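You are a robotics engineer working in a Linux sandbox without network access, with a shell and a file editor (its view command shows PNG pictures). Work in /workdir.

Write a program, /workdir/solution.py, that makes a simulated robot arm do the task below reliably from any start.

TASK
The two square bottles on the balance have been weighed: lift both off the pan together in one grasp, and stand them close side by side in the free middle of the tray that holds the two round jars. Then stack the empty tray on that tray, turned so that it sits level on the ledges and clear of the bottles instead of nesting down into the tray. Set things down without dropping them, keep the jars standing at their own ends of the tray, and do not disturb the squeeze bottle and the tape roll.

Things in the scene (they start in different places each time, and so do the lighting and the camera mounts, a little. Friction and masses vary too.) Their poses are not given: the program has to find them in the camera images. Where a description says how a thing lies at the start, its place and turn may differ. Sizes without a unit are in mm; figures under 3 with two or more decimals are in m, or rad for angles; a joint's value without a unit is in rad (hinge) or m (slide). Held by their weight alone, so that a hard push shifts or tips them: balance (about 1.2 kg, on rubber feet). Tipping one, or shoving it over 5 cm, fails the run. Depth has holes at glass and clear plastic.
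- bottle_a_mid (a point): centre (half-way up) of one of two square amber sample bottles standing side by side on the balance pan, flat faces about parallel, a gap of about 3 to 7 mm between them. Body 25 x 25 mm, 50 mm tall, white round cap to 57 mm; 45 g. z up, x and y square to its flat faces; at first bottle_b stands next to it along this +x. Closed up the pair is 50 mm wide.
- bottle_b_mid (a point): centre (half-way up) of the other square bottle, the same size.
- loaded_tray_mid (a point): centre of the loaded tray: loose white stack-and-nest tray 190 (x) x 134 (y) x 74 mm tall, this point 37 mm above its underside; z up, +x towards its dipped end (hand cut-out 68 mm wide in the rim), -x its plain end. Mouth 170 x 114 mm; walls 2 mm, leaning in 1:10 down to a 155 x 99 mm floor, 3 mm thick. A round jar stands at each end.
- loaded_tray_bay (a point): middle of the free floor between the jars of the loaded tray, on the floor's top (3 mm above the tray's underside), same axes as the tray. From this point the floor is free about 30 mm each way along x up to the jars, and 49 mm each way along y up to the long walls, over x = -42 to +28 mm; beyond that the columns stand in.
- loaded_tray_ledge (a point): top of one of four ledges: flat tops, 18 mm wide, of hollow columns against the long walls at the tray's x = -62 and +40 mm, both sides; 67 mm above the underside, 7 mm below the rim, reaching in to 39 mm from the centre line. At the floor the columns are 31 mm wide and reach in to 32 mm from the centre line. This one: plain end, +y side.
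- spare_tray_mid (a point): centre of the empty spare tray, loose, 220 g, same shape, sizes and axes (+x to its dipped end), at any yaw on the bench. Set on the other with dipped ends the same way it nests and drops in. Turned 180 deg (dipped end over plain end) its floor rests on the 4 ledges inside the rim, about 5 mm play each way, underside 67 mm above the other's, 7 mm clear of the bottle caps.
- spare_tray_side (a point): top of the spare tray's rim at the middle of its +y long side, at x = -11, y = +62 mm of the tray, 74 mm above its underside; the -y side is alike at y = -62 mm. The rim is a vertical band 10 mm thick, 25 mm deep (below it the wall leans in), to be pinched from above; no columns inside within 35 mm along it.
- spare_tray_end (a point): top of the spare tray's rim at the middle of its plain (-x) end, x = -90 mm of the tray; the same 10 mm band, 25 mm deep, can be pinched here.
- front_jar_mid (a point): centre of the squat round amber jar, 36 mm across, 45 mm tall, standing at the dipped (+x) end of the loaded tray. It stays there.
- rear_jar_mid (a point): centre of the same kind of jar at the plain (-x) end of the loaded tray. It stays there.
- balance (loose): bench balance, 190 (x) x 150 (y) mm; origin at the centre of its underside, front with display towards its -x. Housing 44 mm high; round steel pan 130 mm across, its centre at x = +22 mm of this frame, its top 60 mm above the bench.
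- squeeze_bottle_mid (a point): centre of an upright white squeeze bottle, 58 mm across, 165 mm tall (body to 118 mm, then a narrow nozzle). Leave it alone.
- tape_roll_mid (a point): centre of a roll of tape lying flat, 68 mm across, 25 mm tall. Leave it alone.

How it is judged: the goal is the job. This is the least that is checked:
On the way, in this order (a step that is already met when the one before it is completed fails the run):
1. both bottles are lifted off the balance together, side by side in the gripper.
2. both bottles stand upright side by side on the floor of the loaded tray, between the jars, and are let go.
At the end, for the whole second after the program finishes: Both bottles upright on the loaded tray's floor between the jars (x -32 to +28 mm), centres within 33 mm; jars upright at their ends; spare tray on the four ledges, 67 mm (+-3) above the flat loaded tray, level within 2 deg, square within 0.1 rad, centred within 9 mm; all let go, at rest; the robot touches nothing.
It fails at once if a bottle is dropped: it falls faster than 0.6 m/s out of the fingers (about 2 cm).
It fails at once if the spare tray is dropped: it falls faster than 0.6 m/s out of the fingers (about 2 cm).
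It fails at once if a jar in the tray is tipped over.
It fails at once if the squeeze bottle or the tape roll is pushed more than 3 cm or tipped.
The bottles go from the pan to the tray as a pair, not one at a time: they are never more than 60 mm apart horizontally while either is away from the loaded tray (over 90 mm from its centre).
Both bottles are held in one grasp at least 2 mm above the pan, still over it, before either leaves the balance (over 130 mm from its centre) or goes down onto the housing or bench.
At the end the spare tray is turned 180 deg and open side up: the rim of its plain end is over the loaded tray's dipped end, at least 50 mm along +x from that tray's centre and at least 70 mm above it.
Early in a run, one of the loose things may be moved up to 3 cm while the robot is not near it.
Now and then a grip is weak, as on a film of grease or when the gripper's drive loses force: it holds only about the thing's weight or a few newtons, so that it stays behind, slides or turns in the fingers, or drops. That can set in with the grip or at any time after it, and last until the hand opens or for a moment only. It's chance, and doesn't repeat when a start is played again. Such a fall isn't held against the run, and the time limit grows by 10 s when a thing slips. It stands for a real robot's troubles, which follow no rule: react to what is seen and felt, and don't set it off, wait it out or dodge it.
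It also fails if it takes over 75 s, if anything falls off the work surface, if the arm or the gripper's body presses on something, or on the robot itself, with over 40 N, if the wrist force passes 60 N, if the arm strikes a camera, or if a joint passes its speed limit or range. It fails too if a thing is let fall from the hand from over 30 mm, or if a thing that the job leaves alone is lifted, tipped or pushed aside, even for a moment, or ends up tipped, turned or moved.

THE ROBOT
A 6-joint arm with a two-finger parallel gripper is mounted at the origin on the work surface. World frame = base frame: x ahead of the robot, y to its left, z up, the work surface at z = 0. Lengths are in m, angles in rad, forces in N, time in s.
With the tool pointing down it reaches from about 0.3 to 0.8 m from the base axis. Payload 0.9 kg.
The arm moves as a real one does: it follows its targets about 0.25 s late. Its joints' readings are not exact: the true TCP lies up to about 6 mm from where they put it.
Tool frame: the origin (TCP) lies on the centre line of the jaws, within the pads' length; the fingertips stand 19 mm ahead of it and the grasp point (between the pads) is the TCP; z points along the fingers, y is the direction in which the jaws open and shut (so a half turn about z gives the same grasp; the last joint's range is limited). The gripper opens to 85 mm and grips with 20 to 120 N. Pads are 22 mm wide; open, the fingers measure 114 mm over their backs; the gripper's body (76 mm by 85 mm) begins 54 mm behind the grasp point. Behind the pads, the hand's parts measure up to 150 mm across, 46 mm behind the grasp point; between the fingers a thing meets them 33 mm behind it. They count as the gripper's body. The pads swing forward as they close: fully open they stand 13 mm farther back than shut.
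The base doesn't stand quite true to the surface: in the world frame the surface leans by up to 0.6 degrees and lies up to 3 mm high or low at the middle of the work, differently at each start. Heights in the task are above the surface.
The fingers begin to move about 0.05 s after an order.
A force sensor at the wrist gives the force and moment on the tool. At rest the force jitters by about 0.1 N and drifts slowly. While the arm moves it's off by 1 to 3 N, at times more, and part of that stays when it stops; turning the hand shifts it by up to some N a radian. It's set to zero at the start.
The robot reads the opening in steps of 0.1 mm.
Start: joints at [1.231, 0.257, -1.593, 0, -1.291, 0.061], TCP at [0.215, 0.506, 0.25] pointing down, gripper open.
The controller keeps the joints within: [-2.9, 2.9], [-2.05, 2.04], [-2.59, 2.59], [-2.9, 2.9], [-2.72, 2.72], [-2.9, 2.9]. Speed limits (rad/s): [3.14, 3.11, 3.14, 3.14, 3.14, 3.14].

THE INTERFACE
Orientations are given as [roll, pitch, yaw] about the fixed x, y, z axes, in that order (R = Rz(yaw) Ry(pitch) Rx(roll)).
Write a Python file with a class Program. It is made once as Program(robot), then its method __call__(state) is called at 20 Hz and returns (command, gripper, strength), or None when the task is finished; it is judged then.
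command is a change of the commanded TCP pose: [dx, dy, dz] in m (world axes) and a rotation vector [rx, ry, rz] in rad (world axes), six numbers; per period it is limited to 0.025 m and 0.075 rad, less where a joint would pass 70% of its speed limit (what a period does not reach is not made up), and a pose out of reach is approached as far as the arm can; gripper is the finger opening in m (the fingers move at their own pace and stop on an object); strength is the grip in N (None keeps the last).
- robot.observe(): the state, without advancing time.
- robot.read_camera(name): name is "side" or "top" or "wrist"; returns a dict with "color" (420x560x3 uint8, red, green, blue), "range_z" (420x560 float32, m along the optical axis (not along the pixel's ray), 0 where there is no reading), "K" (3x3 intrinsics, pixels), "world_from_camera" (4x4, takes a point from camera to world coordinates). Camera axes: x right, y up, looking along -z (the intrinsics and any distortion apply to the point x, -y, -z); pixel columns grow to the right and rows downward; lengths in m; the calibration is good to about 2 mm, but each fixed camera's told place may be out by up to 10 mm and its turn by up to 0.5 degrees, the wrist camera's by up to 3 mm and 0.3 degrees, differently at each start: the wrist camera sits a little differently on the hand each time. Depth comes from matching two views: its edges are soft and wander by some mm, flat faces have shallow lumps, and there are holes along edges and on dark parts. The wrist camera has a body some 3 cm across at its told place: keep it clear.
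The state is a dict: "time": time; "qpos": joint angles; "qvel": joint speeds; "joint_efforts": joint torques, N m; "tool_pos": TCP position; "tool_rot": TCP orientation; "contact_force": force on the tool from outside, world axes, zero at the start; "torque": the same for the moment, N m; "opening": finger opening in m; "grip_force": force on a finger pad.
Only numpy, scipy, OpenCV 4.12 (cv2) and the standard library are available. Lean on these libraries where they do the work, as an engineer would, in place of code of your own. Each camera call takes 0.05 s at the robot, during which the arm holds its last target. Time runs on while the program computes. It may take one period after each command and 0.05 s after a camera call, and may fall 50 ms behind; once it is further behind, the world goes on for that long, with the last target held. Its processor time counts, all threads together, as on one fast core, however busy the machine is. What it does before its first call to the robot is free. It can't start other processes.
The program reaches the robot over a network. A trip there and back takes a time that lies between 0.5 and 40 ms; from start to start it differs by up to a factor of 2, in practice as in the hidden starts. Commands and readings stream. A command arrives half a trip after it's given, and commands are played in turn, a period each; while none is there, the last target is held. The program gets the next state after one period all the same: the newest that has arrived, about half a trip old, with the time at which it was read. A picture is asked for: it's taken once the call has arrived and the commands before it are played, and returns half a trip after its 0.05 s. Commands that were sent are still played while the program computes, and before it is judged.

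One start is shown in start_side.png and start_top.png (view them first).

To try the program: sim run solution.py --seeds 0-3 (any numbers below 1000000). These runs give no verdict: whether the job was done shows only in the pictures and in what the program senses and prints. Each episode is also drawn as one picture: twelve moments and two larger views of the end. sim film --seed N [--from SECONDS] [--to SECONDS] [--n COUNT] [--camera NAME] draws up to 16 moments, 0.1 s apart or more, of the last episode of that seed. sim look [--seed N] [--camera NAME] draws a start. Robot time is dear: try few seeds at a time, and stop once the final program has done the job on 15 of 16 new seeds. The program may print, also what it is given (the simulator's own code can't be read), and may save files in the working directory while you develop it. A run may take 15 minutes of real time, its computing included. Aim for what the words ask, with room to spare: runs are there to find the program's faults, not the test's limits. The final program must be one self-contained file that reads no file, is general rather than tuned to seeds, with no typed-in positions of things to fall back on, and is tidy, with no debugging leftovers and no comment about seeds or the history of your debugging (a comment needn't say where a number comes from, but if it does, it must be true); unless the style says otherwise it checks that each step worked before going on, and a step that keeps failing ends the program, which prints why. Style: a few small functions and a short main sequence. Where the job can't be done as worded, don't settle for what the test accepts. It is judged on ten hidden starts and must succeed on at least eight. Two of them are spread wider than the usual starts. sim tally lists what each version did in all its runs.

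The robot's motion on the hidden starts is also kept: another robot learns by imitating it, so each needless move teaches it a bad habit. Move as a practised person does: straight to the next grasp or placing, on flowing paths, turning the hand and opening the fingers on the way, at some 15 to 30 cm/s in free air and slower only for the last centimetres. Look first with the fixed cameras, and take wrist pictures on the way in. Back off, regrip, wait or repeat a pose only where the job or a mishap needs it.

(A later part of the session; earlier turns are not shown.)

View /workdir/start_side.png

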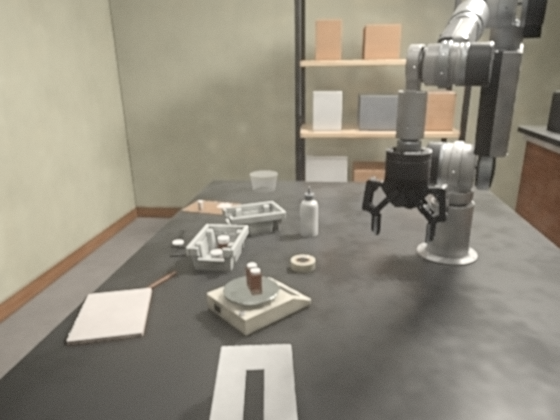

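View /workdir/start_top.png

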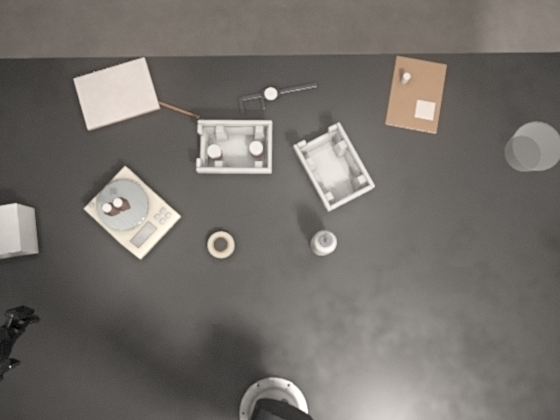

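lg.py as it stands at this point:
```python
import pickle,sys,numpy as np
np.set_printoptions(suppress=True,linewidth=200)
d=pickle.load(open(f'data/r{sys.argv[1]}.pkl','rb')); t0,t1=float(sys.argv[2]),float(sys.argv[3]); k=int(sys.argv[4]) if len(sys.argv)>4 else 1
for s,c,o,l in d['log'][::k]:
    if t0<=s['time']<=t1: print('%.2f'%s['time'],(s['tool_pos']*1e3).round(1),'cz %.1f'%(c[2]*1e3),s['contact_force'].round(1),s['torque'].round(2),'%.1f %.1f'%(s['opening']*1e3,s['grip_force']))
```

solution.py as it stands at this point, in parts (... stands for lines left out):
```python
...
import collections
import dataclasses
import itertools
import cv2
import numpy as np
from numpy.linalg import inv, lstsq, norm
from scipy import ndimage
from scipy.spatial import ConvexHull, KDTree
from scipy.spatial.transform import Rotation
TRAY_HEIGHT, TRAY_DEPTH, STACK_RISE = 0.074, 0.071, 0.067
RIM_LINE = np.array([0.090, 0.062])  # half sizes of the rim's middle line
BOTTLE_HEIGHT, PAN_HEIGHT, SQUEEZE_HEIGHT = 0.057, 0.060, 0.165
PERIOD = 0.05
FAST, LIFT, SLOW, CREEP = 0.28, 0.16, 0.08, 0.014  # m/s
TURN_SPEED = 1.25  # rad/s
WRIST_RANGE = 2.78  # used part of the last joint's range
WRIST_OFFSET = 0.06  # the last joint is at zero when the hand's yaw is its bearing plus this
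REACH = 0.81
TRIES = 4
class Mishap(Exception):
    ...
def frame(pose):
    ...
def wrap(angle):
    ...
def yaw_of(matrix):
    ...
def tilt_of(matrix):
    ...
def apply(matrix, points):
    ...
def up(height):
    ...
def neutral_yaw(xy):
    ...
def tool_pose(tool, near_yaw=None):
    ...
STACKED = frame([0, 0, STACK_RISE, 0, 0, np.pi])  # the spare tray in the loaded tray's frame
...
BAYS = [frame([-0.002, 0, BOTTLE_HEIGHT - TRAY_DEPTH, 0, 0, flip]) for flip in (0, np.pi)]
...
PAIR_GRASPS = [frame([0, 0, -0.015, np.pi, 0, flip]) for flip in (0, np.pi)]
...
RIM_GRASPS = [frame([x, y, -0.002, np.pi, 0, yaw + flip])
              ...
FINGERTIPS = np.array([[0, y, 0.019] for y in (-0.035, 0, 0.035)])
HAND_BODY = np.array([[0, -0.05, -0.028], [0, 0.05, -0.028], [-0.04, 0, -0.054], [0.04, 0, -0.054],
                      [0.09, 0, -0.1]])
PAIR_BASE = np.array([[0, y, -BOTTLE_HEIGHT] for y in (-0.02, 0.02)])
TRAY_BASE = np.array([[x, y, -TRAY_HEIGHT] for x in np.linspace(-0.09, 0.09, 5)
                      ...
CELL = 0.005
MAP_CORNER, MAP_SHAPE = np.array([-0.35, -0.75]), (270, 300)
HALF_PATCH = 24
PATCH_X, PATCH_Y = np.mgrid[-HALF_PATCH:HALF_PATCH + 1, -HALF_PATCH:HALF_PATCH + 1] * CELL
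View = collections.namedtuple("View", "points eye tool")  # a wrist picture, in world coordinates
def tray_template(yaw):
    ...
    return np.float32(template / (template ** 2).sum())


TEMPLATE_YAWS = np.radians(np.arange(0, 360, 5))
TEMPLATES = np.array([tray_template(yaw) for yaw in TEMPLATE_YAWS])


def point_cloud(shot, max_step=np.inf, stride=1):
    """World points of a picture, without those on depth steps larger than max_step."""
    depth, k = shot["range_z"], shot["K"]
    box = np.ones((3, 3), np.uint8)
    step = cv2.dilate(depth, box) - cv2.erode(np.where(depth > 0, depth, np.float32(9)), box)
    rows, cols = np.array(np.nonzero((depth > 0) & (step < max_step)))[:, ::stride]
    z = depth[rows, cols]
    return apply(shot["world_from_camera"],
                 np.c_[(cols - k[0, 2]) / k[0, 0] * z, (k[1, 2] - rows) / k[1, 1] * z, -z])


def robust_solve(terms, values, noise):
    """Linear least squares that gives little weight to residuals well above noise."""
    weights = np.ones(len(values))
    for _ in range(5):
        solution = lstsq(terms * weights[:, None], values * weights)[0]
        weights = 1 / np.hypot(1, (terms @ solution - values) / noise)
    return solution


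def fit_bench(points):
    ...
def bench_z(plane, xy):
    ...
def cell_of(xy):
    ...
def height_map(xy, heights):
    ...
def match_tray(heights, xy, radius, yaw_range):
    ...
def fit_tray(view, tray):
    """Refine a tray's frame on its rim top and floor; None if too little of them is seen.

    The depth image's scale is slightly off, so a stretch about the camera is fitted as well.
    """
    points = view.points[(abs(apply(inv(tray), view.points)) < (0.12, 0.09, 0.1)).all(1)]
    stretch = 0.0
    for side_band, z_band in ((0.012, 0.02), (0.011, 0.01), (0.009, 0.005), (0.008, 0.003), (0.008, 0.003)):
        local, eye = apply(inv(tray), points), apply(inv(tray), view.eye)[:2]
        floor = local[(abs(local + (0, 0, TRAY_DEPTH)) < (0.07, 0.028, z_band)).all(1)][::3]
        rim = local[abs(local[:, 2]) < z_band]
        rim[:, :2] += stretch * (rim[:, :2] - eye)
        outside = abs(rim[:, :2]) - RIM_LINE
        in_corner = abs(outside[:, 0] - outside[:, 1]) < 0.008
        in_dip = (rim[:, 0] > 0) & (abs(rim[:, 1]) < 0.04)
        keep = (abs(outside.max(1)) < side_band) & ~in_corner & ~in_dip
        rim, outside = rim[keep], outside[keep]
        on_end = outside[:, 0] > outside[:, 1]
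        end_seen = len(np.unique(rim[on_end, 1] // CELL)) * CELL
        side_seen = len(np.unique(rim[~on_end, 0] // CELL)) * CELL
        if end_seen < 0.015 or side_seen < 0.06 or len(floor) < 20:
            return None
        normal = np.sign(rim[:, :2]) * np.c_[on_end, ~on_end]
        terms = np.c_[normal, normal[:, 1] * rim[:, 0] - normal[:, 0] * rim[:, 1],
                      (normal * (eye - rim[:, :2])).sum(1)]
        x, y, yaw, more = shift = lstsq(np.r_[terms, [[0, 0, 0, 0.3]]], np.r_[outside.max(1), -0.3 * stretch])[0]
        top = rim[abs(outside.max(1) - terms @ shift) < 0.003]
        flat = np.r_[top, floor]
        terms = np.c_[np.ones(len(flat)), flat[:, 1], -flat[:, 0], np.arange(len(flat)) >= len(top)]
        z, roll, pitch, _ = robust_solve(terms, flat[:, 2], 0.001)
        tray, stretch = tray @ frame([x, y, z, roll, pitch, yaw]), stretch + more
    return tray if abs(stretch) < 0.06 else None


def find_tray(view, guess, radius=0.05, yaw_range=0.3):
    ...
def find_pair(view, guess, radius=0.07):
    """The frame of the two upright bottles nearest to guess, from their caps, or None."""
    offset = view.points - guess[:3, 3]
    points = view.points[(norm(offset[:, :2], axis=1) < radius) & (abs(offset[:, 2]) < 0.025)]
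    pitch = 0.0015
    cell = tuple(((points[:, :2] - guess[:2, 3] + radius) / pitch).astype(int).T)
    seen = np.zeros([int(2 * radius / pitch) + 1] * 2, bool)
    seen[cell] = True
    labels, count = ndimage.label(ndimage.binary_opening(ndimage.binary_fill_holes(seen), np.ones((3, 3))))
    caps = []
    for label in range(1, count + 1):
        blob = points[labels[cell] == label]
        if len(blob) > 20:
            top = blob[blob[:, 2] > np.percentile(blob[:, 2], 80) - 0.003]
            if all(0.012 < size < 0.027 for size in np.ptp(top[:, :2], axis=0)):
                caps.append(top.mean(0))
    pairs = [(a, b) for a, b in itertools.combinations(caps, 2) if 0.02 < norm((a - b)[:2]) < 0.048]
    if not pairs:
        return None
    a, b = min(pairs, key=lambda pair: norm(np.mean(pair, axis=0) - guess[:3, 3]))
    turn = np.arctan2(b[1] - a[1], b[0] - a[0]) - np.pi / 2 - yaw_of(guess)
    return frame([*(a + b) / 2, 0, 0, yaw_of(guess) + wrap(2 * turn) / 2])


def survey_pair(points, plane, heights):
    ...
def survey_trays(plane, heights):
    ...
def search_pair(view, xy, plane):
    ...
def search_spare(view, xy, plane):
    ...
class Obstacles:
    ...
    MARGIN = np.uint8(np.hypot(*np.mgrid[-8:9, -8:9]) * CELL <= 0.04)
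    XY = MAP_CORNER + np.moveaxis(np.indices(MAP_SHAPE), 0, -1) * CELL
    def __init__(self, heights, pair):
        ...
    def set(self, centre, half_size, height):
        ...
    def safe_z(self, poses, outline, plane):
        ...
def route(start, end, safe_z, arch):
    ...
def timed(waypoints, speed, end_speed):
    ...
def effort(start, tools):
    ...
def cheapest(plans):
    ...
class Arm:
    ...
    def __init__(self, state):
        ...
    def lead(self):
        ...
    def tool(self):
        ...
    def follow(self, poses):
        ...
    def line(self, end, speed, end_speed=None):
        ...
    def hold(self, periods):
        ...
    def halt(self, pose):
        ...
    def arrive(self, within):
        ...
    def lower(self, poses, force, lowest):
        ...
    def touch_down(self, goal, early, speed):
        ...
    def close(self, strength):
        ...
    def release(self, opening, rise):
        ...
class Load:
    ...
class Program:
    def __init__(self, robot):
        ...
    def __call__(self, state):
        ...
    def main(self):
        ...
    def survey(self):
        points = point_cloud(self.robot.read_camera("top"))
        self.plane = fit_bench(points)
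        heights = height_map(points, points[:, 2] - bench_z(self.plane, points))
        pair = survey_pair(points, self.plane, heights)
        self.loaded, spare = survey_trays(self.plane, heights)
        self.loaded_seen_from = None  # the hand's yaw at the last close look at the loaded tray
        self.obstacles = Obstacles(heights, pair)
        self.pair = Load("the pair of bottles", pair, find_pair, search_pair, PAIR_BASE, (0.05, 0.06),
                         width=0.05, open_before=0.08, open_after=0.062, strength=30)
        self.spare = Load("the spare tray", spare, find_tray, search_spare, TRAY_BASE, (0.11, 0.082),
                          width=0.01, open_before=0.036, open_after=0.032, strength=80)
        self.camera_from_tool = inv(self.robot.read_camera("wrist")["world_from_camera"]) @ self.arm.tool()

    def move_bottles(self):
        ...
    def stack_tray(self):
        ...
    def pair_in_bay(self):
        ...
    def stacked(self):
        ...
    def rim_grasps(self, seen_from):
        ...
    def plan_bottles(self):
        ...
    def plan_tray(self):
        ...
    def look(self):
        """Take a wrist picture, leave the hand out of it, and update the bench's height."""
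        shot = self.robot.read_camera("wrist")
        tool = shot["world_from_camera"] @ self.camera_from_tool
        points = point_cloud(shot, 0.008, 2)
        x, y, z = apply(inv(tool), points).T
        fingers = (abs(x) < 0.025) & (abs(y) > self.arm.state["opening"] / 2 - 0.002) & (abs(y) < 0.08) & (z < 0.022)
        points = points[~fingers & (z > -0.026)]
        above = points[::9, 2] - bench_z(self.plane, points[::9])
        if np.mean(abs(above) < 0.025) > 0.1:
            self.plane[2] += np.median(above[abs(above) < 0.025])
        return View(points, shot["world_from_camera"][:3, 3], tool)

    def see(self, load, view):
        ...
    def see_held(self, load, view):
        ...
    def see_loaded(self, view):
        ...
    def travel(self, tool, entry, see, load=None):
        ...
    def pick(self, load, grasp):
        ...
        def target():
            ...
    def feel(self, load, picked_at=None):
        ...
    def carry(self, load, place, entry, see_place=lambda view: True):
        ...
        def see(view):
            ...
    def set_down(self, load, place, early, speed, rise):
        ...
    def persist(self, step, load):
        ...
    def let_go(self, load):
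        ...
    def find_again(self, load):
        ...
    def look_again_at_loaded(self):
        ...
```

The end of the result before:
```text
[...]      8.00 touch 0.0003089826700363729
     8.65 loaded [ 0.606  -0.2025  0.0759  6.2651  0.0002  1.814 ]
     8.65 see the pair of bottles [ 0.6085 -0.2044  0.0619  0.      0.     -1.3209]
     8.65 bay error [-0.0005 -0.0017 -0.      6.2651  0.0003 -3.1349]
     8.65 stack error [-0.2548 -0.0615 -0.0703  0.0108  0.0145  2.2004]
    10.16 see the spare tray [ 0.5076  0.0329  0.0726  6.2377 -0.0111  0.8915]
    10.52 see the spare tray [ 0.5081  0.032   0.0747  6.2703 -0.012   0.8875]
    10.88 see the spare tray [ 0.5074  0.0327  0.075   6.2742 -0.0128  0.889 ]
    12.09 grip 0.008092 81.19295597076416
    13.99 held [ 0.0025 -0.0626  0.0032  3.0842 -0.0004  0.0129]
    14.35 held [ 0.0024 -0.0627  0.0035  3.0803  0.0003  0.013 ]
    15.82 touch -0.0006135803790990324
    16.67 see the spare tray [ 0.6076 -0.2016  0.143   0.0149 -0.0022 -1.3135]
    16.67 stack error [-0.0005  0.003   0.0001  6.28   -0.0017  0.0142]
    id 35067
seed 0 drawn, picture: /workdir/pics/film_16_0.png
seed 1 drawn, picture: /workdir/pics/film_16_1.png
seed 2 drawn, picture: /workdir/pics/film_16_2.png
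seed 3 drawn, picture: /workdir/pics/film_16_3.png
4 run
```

```bash
cd /workdir; python3 lg.py 34572 11.1 12.6; echo; python3 lg.py 34572 15.0 15.8; echo;python3 lg.py 34572 18.7 19.7; echo; python3 lg.py 35067 11.9 14.0 2; sim film --seed 1 --from 11.2 --to 12.7 --n 16 --camera wrist
```

```text
11.14 [733.1 -98.2  75.1] cz 72.7 [-0.8 -0.4 -0.6] [-0.01  0.    0.01] 31.3 0.0
11.19 [733.2 -98.2  74.6] cz 72.7 [-1.  -0.4  0.2] [-0. -0.  0.] 23.9 0.0
11.24 [733.2 -98.1  74.3] cz 72.7 [-1.1 -0.5 -0.2] [-0.01 -0.01 -0.01] 16.4 0.0
11.29 [733.4 -98.1  74.3] cz 72.7 [-2.8 -1.4 10.9] [-0.16  0.24 -0.03] 9.2 31.7
11.34 [733.5 -98.1  74.4] cz 74.2 [-1.  -1.3 10. ] [-0.1   0.08 -0.01] 8.1 80.8
11.39 [733.5 -98.1  74.4] cz 77.1 [-0.6 -1.   9.7] [-0.04  0.05  0.  ] 8.1 80.8
11.44 [733.5 -98.1  74.4] cz 81.5 [-0.7 -1.2  9.7] [-0.05  0.05 -0.02] 8.1 80.8
11.49 [733.5 -98.1  74.4] cz 87.3 [-0.3 -1.   9.1] [-0.05 -0.07 -0.02] 8.1 80.7
11.54 [733.5 -98.1  74.4] cz 95.5 [-0.4 -0.8  8.5] [-0.05 -0.08 -0.01] 8.1 80.7
11.59 [733.4 -98.1  74.2] cz 94.8 [-0.3 -0.9 -0.7] [-0.02 -0.09 -0.01] 9.5 21.5
11.64 [732.4 -98.   74.2] cz 93.5 [-0.6 -1.  -2. ] [-0.06 -0.12 -0.01] 9.5 18.7
11.69 [730.8 -97.8  75.5] cz 91.7 [-1.7 -0.5 -3. ] [-0.09 -0.08  0.  ] 9.5 17.7
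11.74 [730.2 -97.7  78.7] cz 89.6 [-1.  -0.7 -1.5] [-0.04 -0.01 -0.  ] 9.5 15.9
11.79 [730.9 -97.8  82.9] cz 87.4 [-0.9 -0.1 -0.9] [-0.01  0.02  0.01] 9.5 13.6
11.84 [731.8 -97.9  86.4] cz 85.0 [-1.3 -1.   0.3] [-0.02  0.02  0.01] 9.5 11.8
11.89 [732.4 -97.9  88.5] cz 83.2 [-1.  0. -0.] [0.   0.03 0.02] 9.5 10.4
11.94 [732.7 -97.9  89.1] cz 81.9 [-0.9 -0.6 -0.7] [-0.01  0.03  0.  ] 9.3 16.2
11.99 [732.6 -97.9  89.1] cz 80.9 [-0.8 -0.7 -1. ] [0.   0.03 0.01] 9.3 17.3
12.04 [732.6 -97.9  89.1] cz 80.2 [-0.7 -0.7 -1.1] [-0.01  0.    0.02] 9.3 17.4
12.09 [733.  -98.   89.1] cz 79.5 [-0.9 -0.5 -1.5] [-0.02  0.07  0.02] 9.3 17.3
12.14 [733.9 -98.   89. ] cz 78.8 [-1.  -0.2 -1. ] [-0.    0.04  0.03] 9.3 17.3
12.19 [734.4 -98.1  88.6] cz 78.1 [-1.9  0.2  2. ] [0.06 0.14 0.01] 9.3 18.0
12.24 [734.8 -98.1  87.7] cz 77.4 [-1.8  0.2  2.5] [0.08 0.14 0.01] 9.3 19.0
12.29 [735.  -98.1  86.5] cz 85.0 [-1.4 -0.   2.8] [0.1  0.11 0.01] 9.3 20.4
12.34 [735.  -98.2  84.9] cz 85.0 [-0.2 -1.2  2.2] [-0.07 -0.07  0.  ] 9.3 22.0
12.39 [734.6 -98.1  83.1] cz 86.1 [-0.5 -0.8 -0.2] [ 0.   -0.01  0.  ] 13.9 0.0
12.44 [734.  -98.1  82. ] cz 88.3 [-1.1 -0.7  0.1] [0.   0.01 0.01] 21.3 0.0
12.49 [733.9 -98.1  82. ] cz 91.7 [-1.1 -0.4  1. ] [ 0.   -0.01  0.  ] 28.8 0.0
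12.54 [733.8 -98.   82. ] cz 96.1 [-1.  -0.4  0.7] [-0.01 -0.02  0.02] 31.9 0.0
12.59 [733.  -98.   81.9] cz 101.7 [-0.7  0.3  0.4] [ 0.01 -0.01  0.02] 32.0 0.0

15.02 [732.7 -97.2  75.7] cz 72.8 [-0.9 -1.3 -0.1] [-0.01  0.   -0.01] 31.3 0.0
15.07 [732.7 -97.2  75. ] cz 72.8 [-0.9 -0.6  0.1] [-0.01  0.   -0.  ] 23.9 0.0
15.12 [732.8 -97.2  74.5] cz 72.8 [-1.3 -0.8  0.1] [-0.    0.01 -0.  ] 16.4 0.0
15.17 [733.1 -97.3  74.4] cz 72.8 [-3.3 -0.7 11.2] [-0.02  0.23 -0.  ] 9.2 31.5
15.22 [733.2 -97.3  74.5] cz 74.2 [-1.  -0.7 10.2] [ 0.    0.07 -0.  ] 8.1 80.9
15.27 [733.2 -97.3  74.5] cz 77.1 [-0.9 -0.5 10.2] [0.05 0.05 0.01] 8.1 80.9
15.32 [733.2 -97.3  74.5] cz 81.5 [-0.7 -0.5  9.9] [0.02 0.06 0.01] 8.1 80.9
15.37 [733.2 -97.3  74.5] cz 87.3 [-0.2 -0.9  8.5] [-0.01 -0.08  0.01] 8.1 80.7
15.42 [733.2 -97.3  74.5] cz 95.5 [-0.2 -0.7  7.4] [ 0.01 -0.09  0.02] 8.1 80.6
15.47 [733.  -97.3  74.3] cz 94.9 [-0.2 -1.  -0.6] [-0.03 -0.07 -0.01] 9.5 22.7
15.52 [732.2 -97.2  74.3] cz 93.6 [-0.5 -0.2 -2. ] [-0.05 -0.11 -0.02] 9.5 20.4
15.57 [730.5 -97.   75.6] cz 91.8 [-1.6 -0.3 -2.9] [-0.08 -0.07 -0.  ] 9.5 19.3
15.62 [729.9 -97.   78.7] cz 89.7 [-1.8 -0.5 -2.1] [-0.06 -0.02  0.  ] 9.5 17.4
15.67 [730.5 -97.   82.8] cz 87.4 [-1.7 -0.1 -1.6] [-0.01  0.01 -0.01] 9.5 15.0
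15.72 [731.4 -97.1  86.4] cz 85.0 [-1.2 -0.1 -1.2] [-0.    0.02  0.  ] 9.5 13.0
15.77 [732.1 -97.2  88.5] cz 83.2 [-1.   0.3 -1.4] [0.01 0.04 0.01] 9.5 11.5

18.71 [732.1 -97.   75.8] cz 72.8 [-0.8 -1.1 -0.2] [-0.    0.01 -0.01] 31.3 0.0
18.76 [732.2 -96.9  75. ] cz 72.8 [-0.7 -0.8 -0.1] [-0.01 -0.01  0.01] 23.9 0.0
18.81 [732.3 -96.9  74.6] cz 72.8 [-0.7 -0.6 -0.3] [-0.01  0.    0.01] 16.4 0.0
18.86 [732.6 -96.9  74.5] cz 72.8 [-2.4 -1.  11.8] [-0.05  0.2  -0.  ] 9.2 31.5
18.91 [732.7 -96.9  74.6] cz 74.3 [-0.8 -1.4 10.7] [-0.07  0.1   0.  ] 8.1 81.0
18.96 [732.7 -96.9  74.6] cz 77.2 [-0.7 -1.1 10.5] [-0.01  0.09  0.01] 8.1 80.9
19.01 [732.6 -96.9  74.6] cz 81.6 [-0.9 -1.2 10.6] [-0.03  0.08  0.01] 8.1 80.9
19.06 [732.6 -96.9  74.6] cz 87.4 [-0.9 -1.  10.5] [-0.04  0.09  0.02] 8.1 80.9
19.11 [732.7 -96.9  74.6] cz 95.6 [-1.1 -1.2 10.5] [-0.04  0.09  0.01] 8.1 80.9
19.16 [732.6 -96.9  74.6] cz 106.1 [-0.7 -1.1 10.3] [-0.04  0.06  0.01] 8.1 80.9
19.21 [732.1 -96.8  74.7] cz 117.5 [-0.4 -0.9 -1.9] [-0.02 -0.16 -0.02] 8.1 79.2
19.26 [730.2 -96.7  75.7] cz 129.7 [-0.5 -1.2 -3.8] [-0.11 -0.08  0.02] 8.1 79.0
19.31 [728.9 -96.6  79.4] cz 141.7 [-1.  -0.8 -4.2] [-0.11 -0.06  0.  ] 8.1 79.0
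19.36 [729.1 -96.6  86.6] cz 152.3 [-0.9 -0.7 -4.2] [-0.11 -0.09  0.01] 8.1 79.0
19.41 [730.1 -96.7  96.4] cz 160.6 [-0.8 -1.4 -3. ] [-0.11 -0.11 -0.  ] 8.1 79.0
19.46 [731.1 -96.8 107.8] cz 166.5 [-0.  -1.2 -2. ] [-0.1  -0.12 -0.  ] 8.1 79.0
19.51 [731.6 -96.8 119.1] cz 170.1 [-0.3  0.2 -2. ] [-0.1  -0.14 -0.01] 8.1 79.0
19.56 [731.4 -97.  129.7] cz 171.3 [-0.1 -0.  -2.4] [-0.02 -0.15  0.01] 8.1 79.0
19.61 [730.1 -98.6 139.3] cz 171.5 [-1.   0.4 -1.7] [-0.   -0.13 -0.  ] 8.1 79.0
19.66 [ 728.  -102.4  147.9] cz 171.6 [-2.7  0.4 -2.1] [ 0.02 -0.07 -0.  ] 8.1 79.0

11.94 [553.8  -7.8  75.4] cz 73.6 [ 0.3  0.  -0.6] [-0.01 -0.   -0.01] 23.9 0.0
12.04 [553.9  -7.8  75. ] cz 73.6 [-1.4 -2.7 11.5] [-0.36  0.16 -0.12] 9.2 31.1
12.14 [554.1  -7.8  75.1] cz 77.9 [-0.6 -1.  14.4] [-0.03  0.22 -0.01] 8.1 81.2
12.24 [554.1  -7.8  75.1] cz 88.2 [-0.6 -1.  14.5] [-0.03  0.21 -0.04] 8.1 81.2
12.34 [554.   -7.8  75.1] cz 106.8 [1.2 0.6 5.8] [ 0.22 -0.21 -0.03] 8.1 80.0
12.44 [551.1  -7.9  77.6] cz 130.5 [ 0.2 -0.5 -4.3] [-0.11 -0.11  0.  ] 8.1 78.7
12.54 [550.3  -8.   89.5] cz 152.5 [ 0.3 -0.7 -3.8] [-0.12 -0.1  -0.  ] 8.1 78.7
12.64 [552.2  -8.2 109. ] cz 166.0 [ 1.  -1.2 -2.6] [-0.11 -0.13  0.01] 8.1 78.7
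12.74 [553.   -9.1 129.4] cz 170.1 [ 0.7  0.5 -3. ] [-0.09 -0.11  0.  ] 8.1 78.7
12.84 [553.4 -12.3 147. ] cz 170.2 [-0.3 -0.4 -2.2] [-0.08 -0.11  0.01] 8.1 78.7
12.94 [553.5 -18.5 158.4] cz 170.3 [ 1.7  0.5 -2. ] [-0.09 -0.1  -0.  ] 8.1 78.7
13.04 [553.2 -27.5 164.1] cz 170.4 [ 0.7 -0.8 -2.1] [-0.11 -0.09 -0.  ] 8.1 78.7
13.14 [552.9 -37.9 166.6] cz 170.5 [ 0.6 -0.3 -3.1] [-0.14 -0.09 -0.01] 8.1 78.7
13.24 [552.7 -49.  168.3] cz 170.6 [-0.7 -1.3 -3.1] [-0.14 -0.07 -0.01] 8.1 78.7
13.34 [552.7 -60.5 170.1] cz 170.7 [-0.3 -1.5 -0.8] [-0.17 -0.05 -0.01] 8.1 78.7
13.44 [552.7 -72.2 171.8] cz 170.8 [ 0.5 -0.9 -2.9] [-0.15 -0.02 -0.02] 8.1 78.7
13.54 [552.4 -84.  172.5] cz 170.9 [-1.2 -2.1 -4.8] [-0.17 -0.03 -0.01] 8.1 78.7
13.64 [551.9 -95.8 172.5] cz 171.0 [ 0.9 -2.1 -3. ] [-0.18 -0.   -0.02] 8.1 78.7
13.74 [ 551.4 -107.7  172.7] cz 171.1 [-0.2 -2.6 -2. ] [-0.17  0.03 -0.02] 8.1 78.7
13.84 [ 550.8 -119.6  172.8] cz 171.2 [-0.4 -2.6 -3.3] [-0.16  0.05 -0.01] 8.1 78.7
13.94 [ 550.1 -131.4  172.9] cz 171.3 [-0.8 -1.8 -3. ] [-0.17  0.05 -0.01] 8.1 78.7
picture: /workdir/pics/part_0_1.png
```

View /workdir/pics/part_0_1.png

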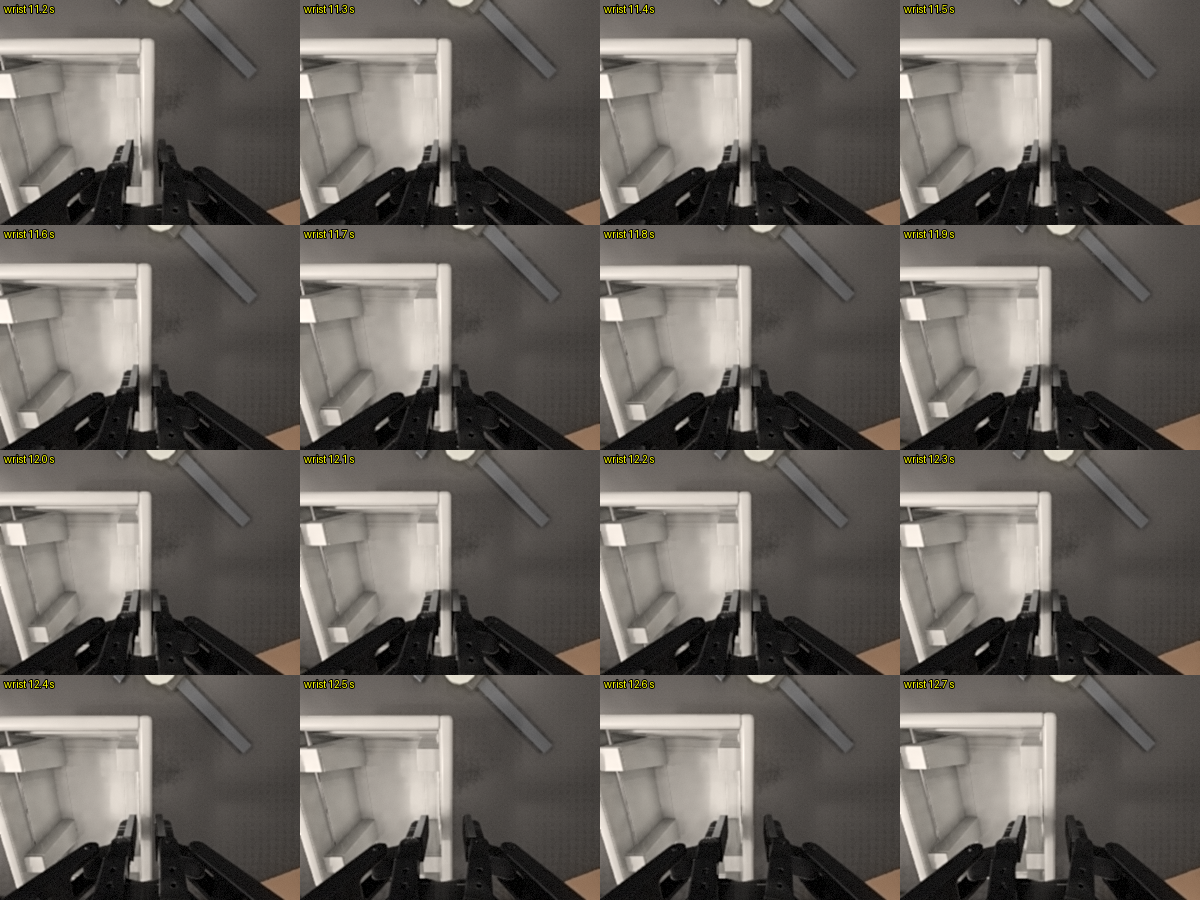

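```bash
cd /workdir; cat > rp.py <<'E'
from solution import *
import solution, pickle, sys
solution.print=lambda *a:None
np.set_printoptions(precision=4,suppress=True,linewidth=170)
def load(f):
    d=pickle.load(open(f'data/r{f}.pkl','rb'))
    class R:
        q=list(d['pics'])
        def read_camera(s,n): return s.q.pop(0)[2]
    p=Program(R()); p(d['log'][0][0]); V={}
    while R.q:
        p.arm.state=R.q[0][1]; c=R.q[0][2]; V[round(p.arm.state['time'],2)]=(p.look(),c,p.arm.state)
    return p,V,d
def e6(r): return None if r is None else np.r_[r[:3,3],Rotation.from_matrix(r[:3,:3]).as_euler('xyz')]
E
cat > t8.py <<'E'
from rp import *
p,V,d=load('35067'); v,c,s=V[14.35]
for g in RIM_GRASPS[:4]:
    r=find_tray(v,v.tool@inv(g),.035)
    if r is not None:
        print(e6(g@inv(v.tool)@r)); G=g
        r2=r
        for k in range(3): r2=fit_tray(v,r2); print('  ',e6(g@inv(v.tool)@r2))
q=apply(G@inv(v.tool),v.points)*1e3; q=q[(abs(q[:,0])<110)&(abs(q[:,1])<80)&(q[:,2]<10)&(q[:,2]>-85)]
im=np.zeros((800,660,3),np.uint8); col=cv2.applyColorMap(np.clip((q[:,2]+80)*3,0,255).astype(np.uint8),cv2.COLORMAP_TURBO)[:,0]
im[((q[:,1]+80)*3).astype(int),((q[:,0]+110)*3).astype(int)]=col
im[(520-q[:,2]*3).astype(int),((q[:,1]+110)*3).astype(int)]=col
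cv2.line(im,(0,520),(660,520),(99,99,99));cv2.line(im,(0,733),(660,733),(99,99,99))
cv2.imwrite('m.png',np.hstack([im,cv2.resize(c['color'][...,::-1],(1066,800))]))
E
python3 t8.py
```

View /workdir/m.png

```text
[-0.0054 -0.0006 -0.005   0.0543  0.0014 -0.0129]
   [-0.0054 -0.0006 -0.0054  0.0599  0.0022 -0.0125]
   [-0.0055 -0.0006 -0.0055  0.0608  0.002  -0.0123]
   [-0.0055 -0.0006 -0.0055  0.0611  0.0023 -0.0125]
[-0.0006  0.0006 -0.0052 -0.0568  0.0003 -0.0136]
   [-0.0006  0.0007 -0.0055 -0.061  -0.0002 -0.0133]
   [-0.0006  0.0007 -0.0055 -0.0617 -0.0004 -0.013 ]
   [-0.0006  0.0007 -0.0055 -0.0618 -0.0006 -0.013 ]
```

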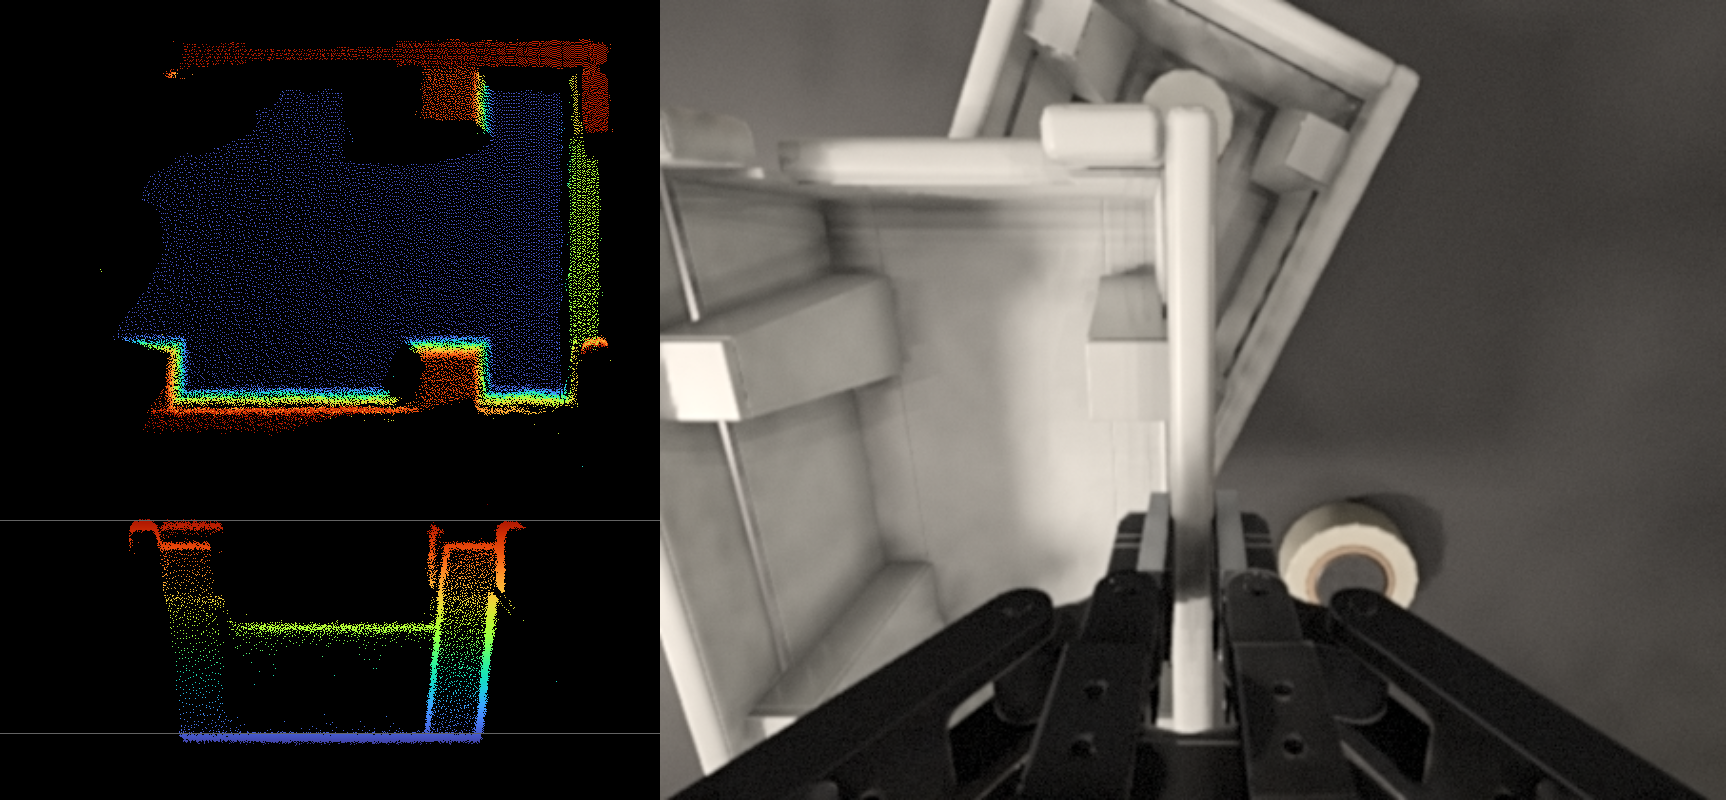

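```bash
cd /workdir; python3 - <<'E'
s=open('solution.py').read()
a=s.index('def point_cloud'); b=s.index('def robust_solve')
s=s[:a]+'''def point_image(shot, stride=1):
    """The world point of every stride-th pixel; NaN where there is no reading."""
    depth, k = shot["range_z"][::stride, ::stride], shot["K"]
    rows, cols = np.indices(depth.shape) * stride
    rays = np.dstack([(cols - k[0, 2]) / k[0, 0], (k[1, 2] - rows) / k[1, 1], -np.ones(depth.shape)])
    return apply(shot["world_from_camera"], rays * np.where(depth > 0, depth, np.nan)[..., None])


def upward_points(shot):
    """World points of the surfaces that face up: no walls, and none of the smear along depth edges."""
    image = point_image(shot, 2)
    down, across = np.gradient(image, axis=(0, 1))
    normal = np.cross(down, across)
    smooth = abs(down[..., 2]) + abs(across[..., 2]) < 0.004
    return image[smooth & (normal[..., 2] > 0.7 * norm(normal, axis=2))]


'''+s[b:]
s=s.replace('''        points = point_cloud(self.robot.read_camera("top"))
''','''        image = point_image(self.robot.read_camera("top"))
        points = image[np.isfinite(image[..., 2])]
''')
s=s.replace("point_cloud(shot, 0.008, 2)","upward_points(shot)")
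s=s.replace("pitch = 0.0015","pitch = 0.0025").replace("ndimage.label(ndimage.binary_opening(ndimage.binary_fill_holes(seen), np.ones((3, 3))))","ndimage.label(seen)")
s=s.replace("if all(0.012 < size","if all(0.01 < size")
s=s.replace("[::3]\n        rim = local","[::2]\n        rim = local")
open('solution.py','w').write(s)
E
cat > t9.py <<'E'
from rp import *
import time
for f in sys.argv[1:]:
  p,V,d=load(f); print(f)
  for tt,(v,c,s) in V.items():
    out=[]
    for n,r in (('pair',find_pair(v,p.pair.frame)),('bay',find_pair(v,p.loaded@BAYS[0]@frame(up(.004)))),('L',find_tray(v,p.loaded)),('S',find_tray(v,p.spare.frame)),('St',find_tray(v,p.loaded@STACKED))):
        if r is not None: out+=[n,e6(r)]
    if s['opening']<.012:
        for g in RIM_GRASPS[:4]:
            if np.cos(yaw_of(v.tool@inv(g))-yaw_of(p.loaded@STACKED))<0: continue
            r=find_tray(v,v.tool@inv(g),.035)
            if r is not None: out+=['H',e6(g@inv(v.tool)@r)]
    if abs(s['opening']-.05)<.002: out+=['HP',e6(inv(v.tool)@find_pair(v,v.tool@inv(PAIR_GRASPS[0]),.035))[:3]]
    print('%.2f'%(tt),*out)
t=time.process_time();upward_points(c);print(time.process_time()-t)
E
OMP_NUM_THREADS=1 python3 t9.py 35067 35816 34824 34572
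```

```text
35067
1.63 pair [0.5798 0.3507 0.1207 0.     0.     0.3856]
1.99 pair [0.581  0.3508 0.1207 0.     0.     0.3768]
2.36 pair [0.5815 0.3505 0.1209 0.     0.     0.3821]
5.82 L [ 0.6054 -0.2023  0.0755 -0.0186 -0.0008  1.8166] HP [-0.0008  0.0001 -0.0137]
6.17 L [ 0.6057 -0.2021  0.0759 -0.0182 -0.0006  1.8176] HP [-0.0007  0.0002 -0.0136]
6.63 L [ 0.606  -0.2025  0.076  -0.017   0.0006  1.819 ] HP [-0.0008  0.0002 -0.0136]
8.65 bay [ 0.6085 -0.2038  0.062   0.      0.      1.8225] L [ 0.606  -0.2024  0.076  -0.0184 -0.0014  1.8137]
10.16 bay [ 0.6081 -0.2014  0.0617  0.      0.      1.7872] L [ 0.6054 -0.2018  0.0756 -0.016  -0.0023  1.8148] S [ 0.5084  0.0322  0.0752 -0.0087 -0.013   0.8942]
10.52 bay [ 0.6043 -0.2239  0.0554  0.      0.      0.3974] L [ 0.6048 -0.2012  0.0755 -0.015  -0.0012  1.8174] S [ 0.5082  0.0323  0.0752 -0.0079 -0.0125  0.886 ]
10.88 L [ 0.6034 -0.1981  0.0754 -0.0162 -0.0007  1.8077] S [ 0.5073  0.0325  0.0752 -0.0074 -0.0116  0.8896]
13.99 bay [ 0.6084 -0.2025  0.0622  0.      0.      1.7972] L [ 0.6061 -0.2029  0.0759 -0.0167 -0.0023  1.8155] H [-0.001  -0.0001 -0.0018 -0.0028  0.003  -0.0024]
14.35 bay [ 0.6442 -0.2554  0.0601  0.      0.      1.8793] L [ 0.6063 -0.2028  0.0763 -0.0185 -0.0035  1.8134] H [-0.0013  0.     -0.0018 -0.0029  0.0028 -0.0027]
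16.67 St [ 0.6077 -0.2015  0.1432  0.017  -0.0014 -1.3122]
35816
3.23 pair [ 0.572  -0.292   0.1225  0.      0.     -0.1504] S [ 0.5787 -0.0967  0.0812 -0.0092 -0.0016  2.4573]
3.60 pair [ 0.5727 -0.293   0.1229  0.      0.     -0.1516] S [ 0.5796 -0.0973  0.0814 -0.0088 -0.0015  2.4575]
3.97 pair [ 0.5733 -0.2939  0.123   0.      0.     -0.135 ] S [ 0.5811 -0.1005  0.0815 -0.0103 -0.002   2.4606]
7.13 L [ 0.6416  0.2339  0.083  -0.0038 -0.0076  2.0587] HP [-0.0003  0.0008 -0.0133]
7.50 L [ 0.6409  0.2343  0.0828 -0.0033 -0.0057  2.0609] HP [-0.0002  0.0009 -0.0133]
7.96 L [ 0.6404  0.2344  0.0827 -0.0031 -0.0039  2.0588] HP [-0.0005  0.0011 -0.0132]
10.02 bay [0.6425 0.2328 0.0684 0.     0.     2.0678] L [ 0.6409  0.2348  0.0823 -0.0026 -0.0033  2.0636]
12.03 L [ 0.6407  0.2338  0.0838 -0.0093 -0.0088  2.0603] S [ 0.5762 -0.095   0.0796 -0.0123 -0.003   2.4571]
12.38 L [ 0.6436  0.229   0.0834 -0.0017 -0.006   2.0593] S [ 0.5772 -0.0946  0.0798 -0.013  -0.0013  2.4612]
12.74 bay [0.6477 0.2044 0.0639 0.     0.     0.8351] S [ 0.5773 -0.0951  0.08   -0.0132 -0.0001  2.459 ]
16.20 H [-0.0003  0.0006 -0.0027 -0.0078 -0.0014 -0.0009]
16.56 L [ 0.6407  0.2333  0.0831 -0.0021 -0.0025  2.0569] H [-0.0002  0.0005 -0.0027 -0.0081 -0.0015 -0.0003]
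18.88 St [ 0.6415  0.2352  0.1493  0.0023  0.0045 -1.0794]
34824
2.63 pair [ 0.6332 -0.0482  0.1184  0.      0.      0.6977] L [ 0.5896  0.2765  0.0767  0.009  -0.0061 -0.3518]
3.00 pair [ 0.6347 -0.047   0.1183  0.      0.      0.7878]
3.36 pair [ 0.6344 -0.0481  0.1183  0.      0.      0.7094]
5.82 L [ 0.5838  0.2814  0.0766  0.0062 -0.0069 -0.3527] HP [-0.0013  0.0003 -0.0138]
6.17 L [ 0.5826  0.2822  0.077   0.0084 -0.0034 -0.3524] HP [-0.0012  0.0005 -0.0139]
6.73 L [ 0.5813  0.2827  0.077   0.01   -0.0041 -0.3536] HP [-0.0013  0.0004 -0.0138]
8.75 bay [ 0.58    0.284   0.0631  0.      0.     -0.3703] L [ 0.581   0.2824  0.0772  0.0095 -0.0021 -0.3524]
10.86 S [ 0.4654 -0.3562  0.0722 -0.0038  0.0075  2.9754]
11.22 S [ 0.466  -0.3575  0.0722 -0.0055  0.0068  2.9791]
11.58 S [ 0.4663 -0.3579  0.0722 -0.004   0.0069  2.9778]
15.49 bay [ 0.5814  0.283   0.0628  0.      0.     -0.3545] L [ 0.5829  0.2806  0.0767  0.0113 -0.003  -0.3491] H [ 0.0003  0.0004 -0.0018 -0.0019 -0.0022  0.0006]
15.85 H [ 0.0003  0.0004 -0.0018 -0.0021 -0.0029 -0.0015]
18.16 St [ 0.5814  0.2816  0.144  -0.0101  0.0038  2.7923]
34572
1.78 pair [ 0.5619  0.2272  0.1186  0.      0.     -0.0005]
2.15 pair [0.5631 0.2275 0.1188 0.     0.     0.0039]
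2.51 pair [0.5642 0.2272 0.119  0.     0.     0.0148]
5.62 L [ 0.5357 -0.293   0.076   0.0043  0.0027  1.0258] S [ 0.6847 -0.0626  0.0749 -0.004  -0.0051 -2.2703] HP [-0.0005 -0.0019 -0.0136]
5.98 L [ 0.5362 -0.2931  0.0761  0.0043  0.004   1.0272] HP [-0.0006 -0.0018 -0.0136]
6.45 L [ 0.5364 -0.2932  0.0761  0.0033  0.004   1.0216] HP [-0.0004 -0.002  -0.0136]
8.46 bay [ 0.5348 -0.2958  0.0621  0.      0.      1.025 ] L [ 0.5366 -0.2931  0.0763  0.0033  0.0071  1.0234]
9.42 bay [ 0.5354 -0.2938  0.0621  0.      0.      0.9936] S [ 0.6843 -0.062   0.0749 -0.003  -0.0047 -2.2636]
9.78 S [ 0.6837 -0.0613  0.0749 -0.0023 -0.0039 -2.2625]
10.13 S [ 0.6834 -0.0609  0.075  -0.0029 -0.0025 -2.2634]
13.29 S [ 0.6829 -0.0607  0.075  -0.0022 -0.0021 -2.2594]
13.70 S [ 0.6826 -0.0607  0.075  -0.0028 -0.0024 -2.2582]
14.06 S [ 0.6829 -0.0608  0.075  -0.0019 -0.0036 -2.2584]
16.97 S [ 0.682  -0.06    0.075  -0.0024 -0.0026 -2.2556]
17.38 S [ 0.6819 -0.0601  0.075  -0.0027 -0.0021 -2.2566]
17.74 S [ 0.6824 -0.0602  0.075  -0.0029 -0.0026 -2.2578]
20.16 H [ 0.0007 -0.0017 -0.002   0.0015 -0.0025  0.006 ]
20.52 H [ 0.0007 -0.0017 -0.002   0.0014 -0.0021  0.0041]
22.83 St [ 0.5372 -0.2923  0.1431 -0.0026 -0.0034 -2.1171]
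0.009147618999999718
```

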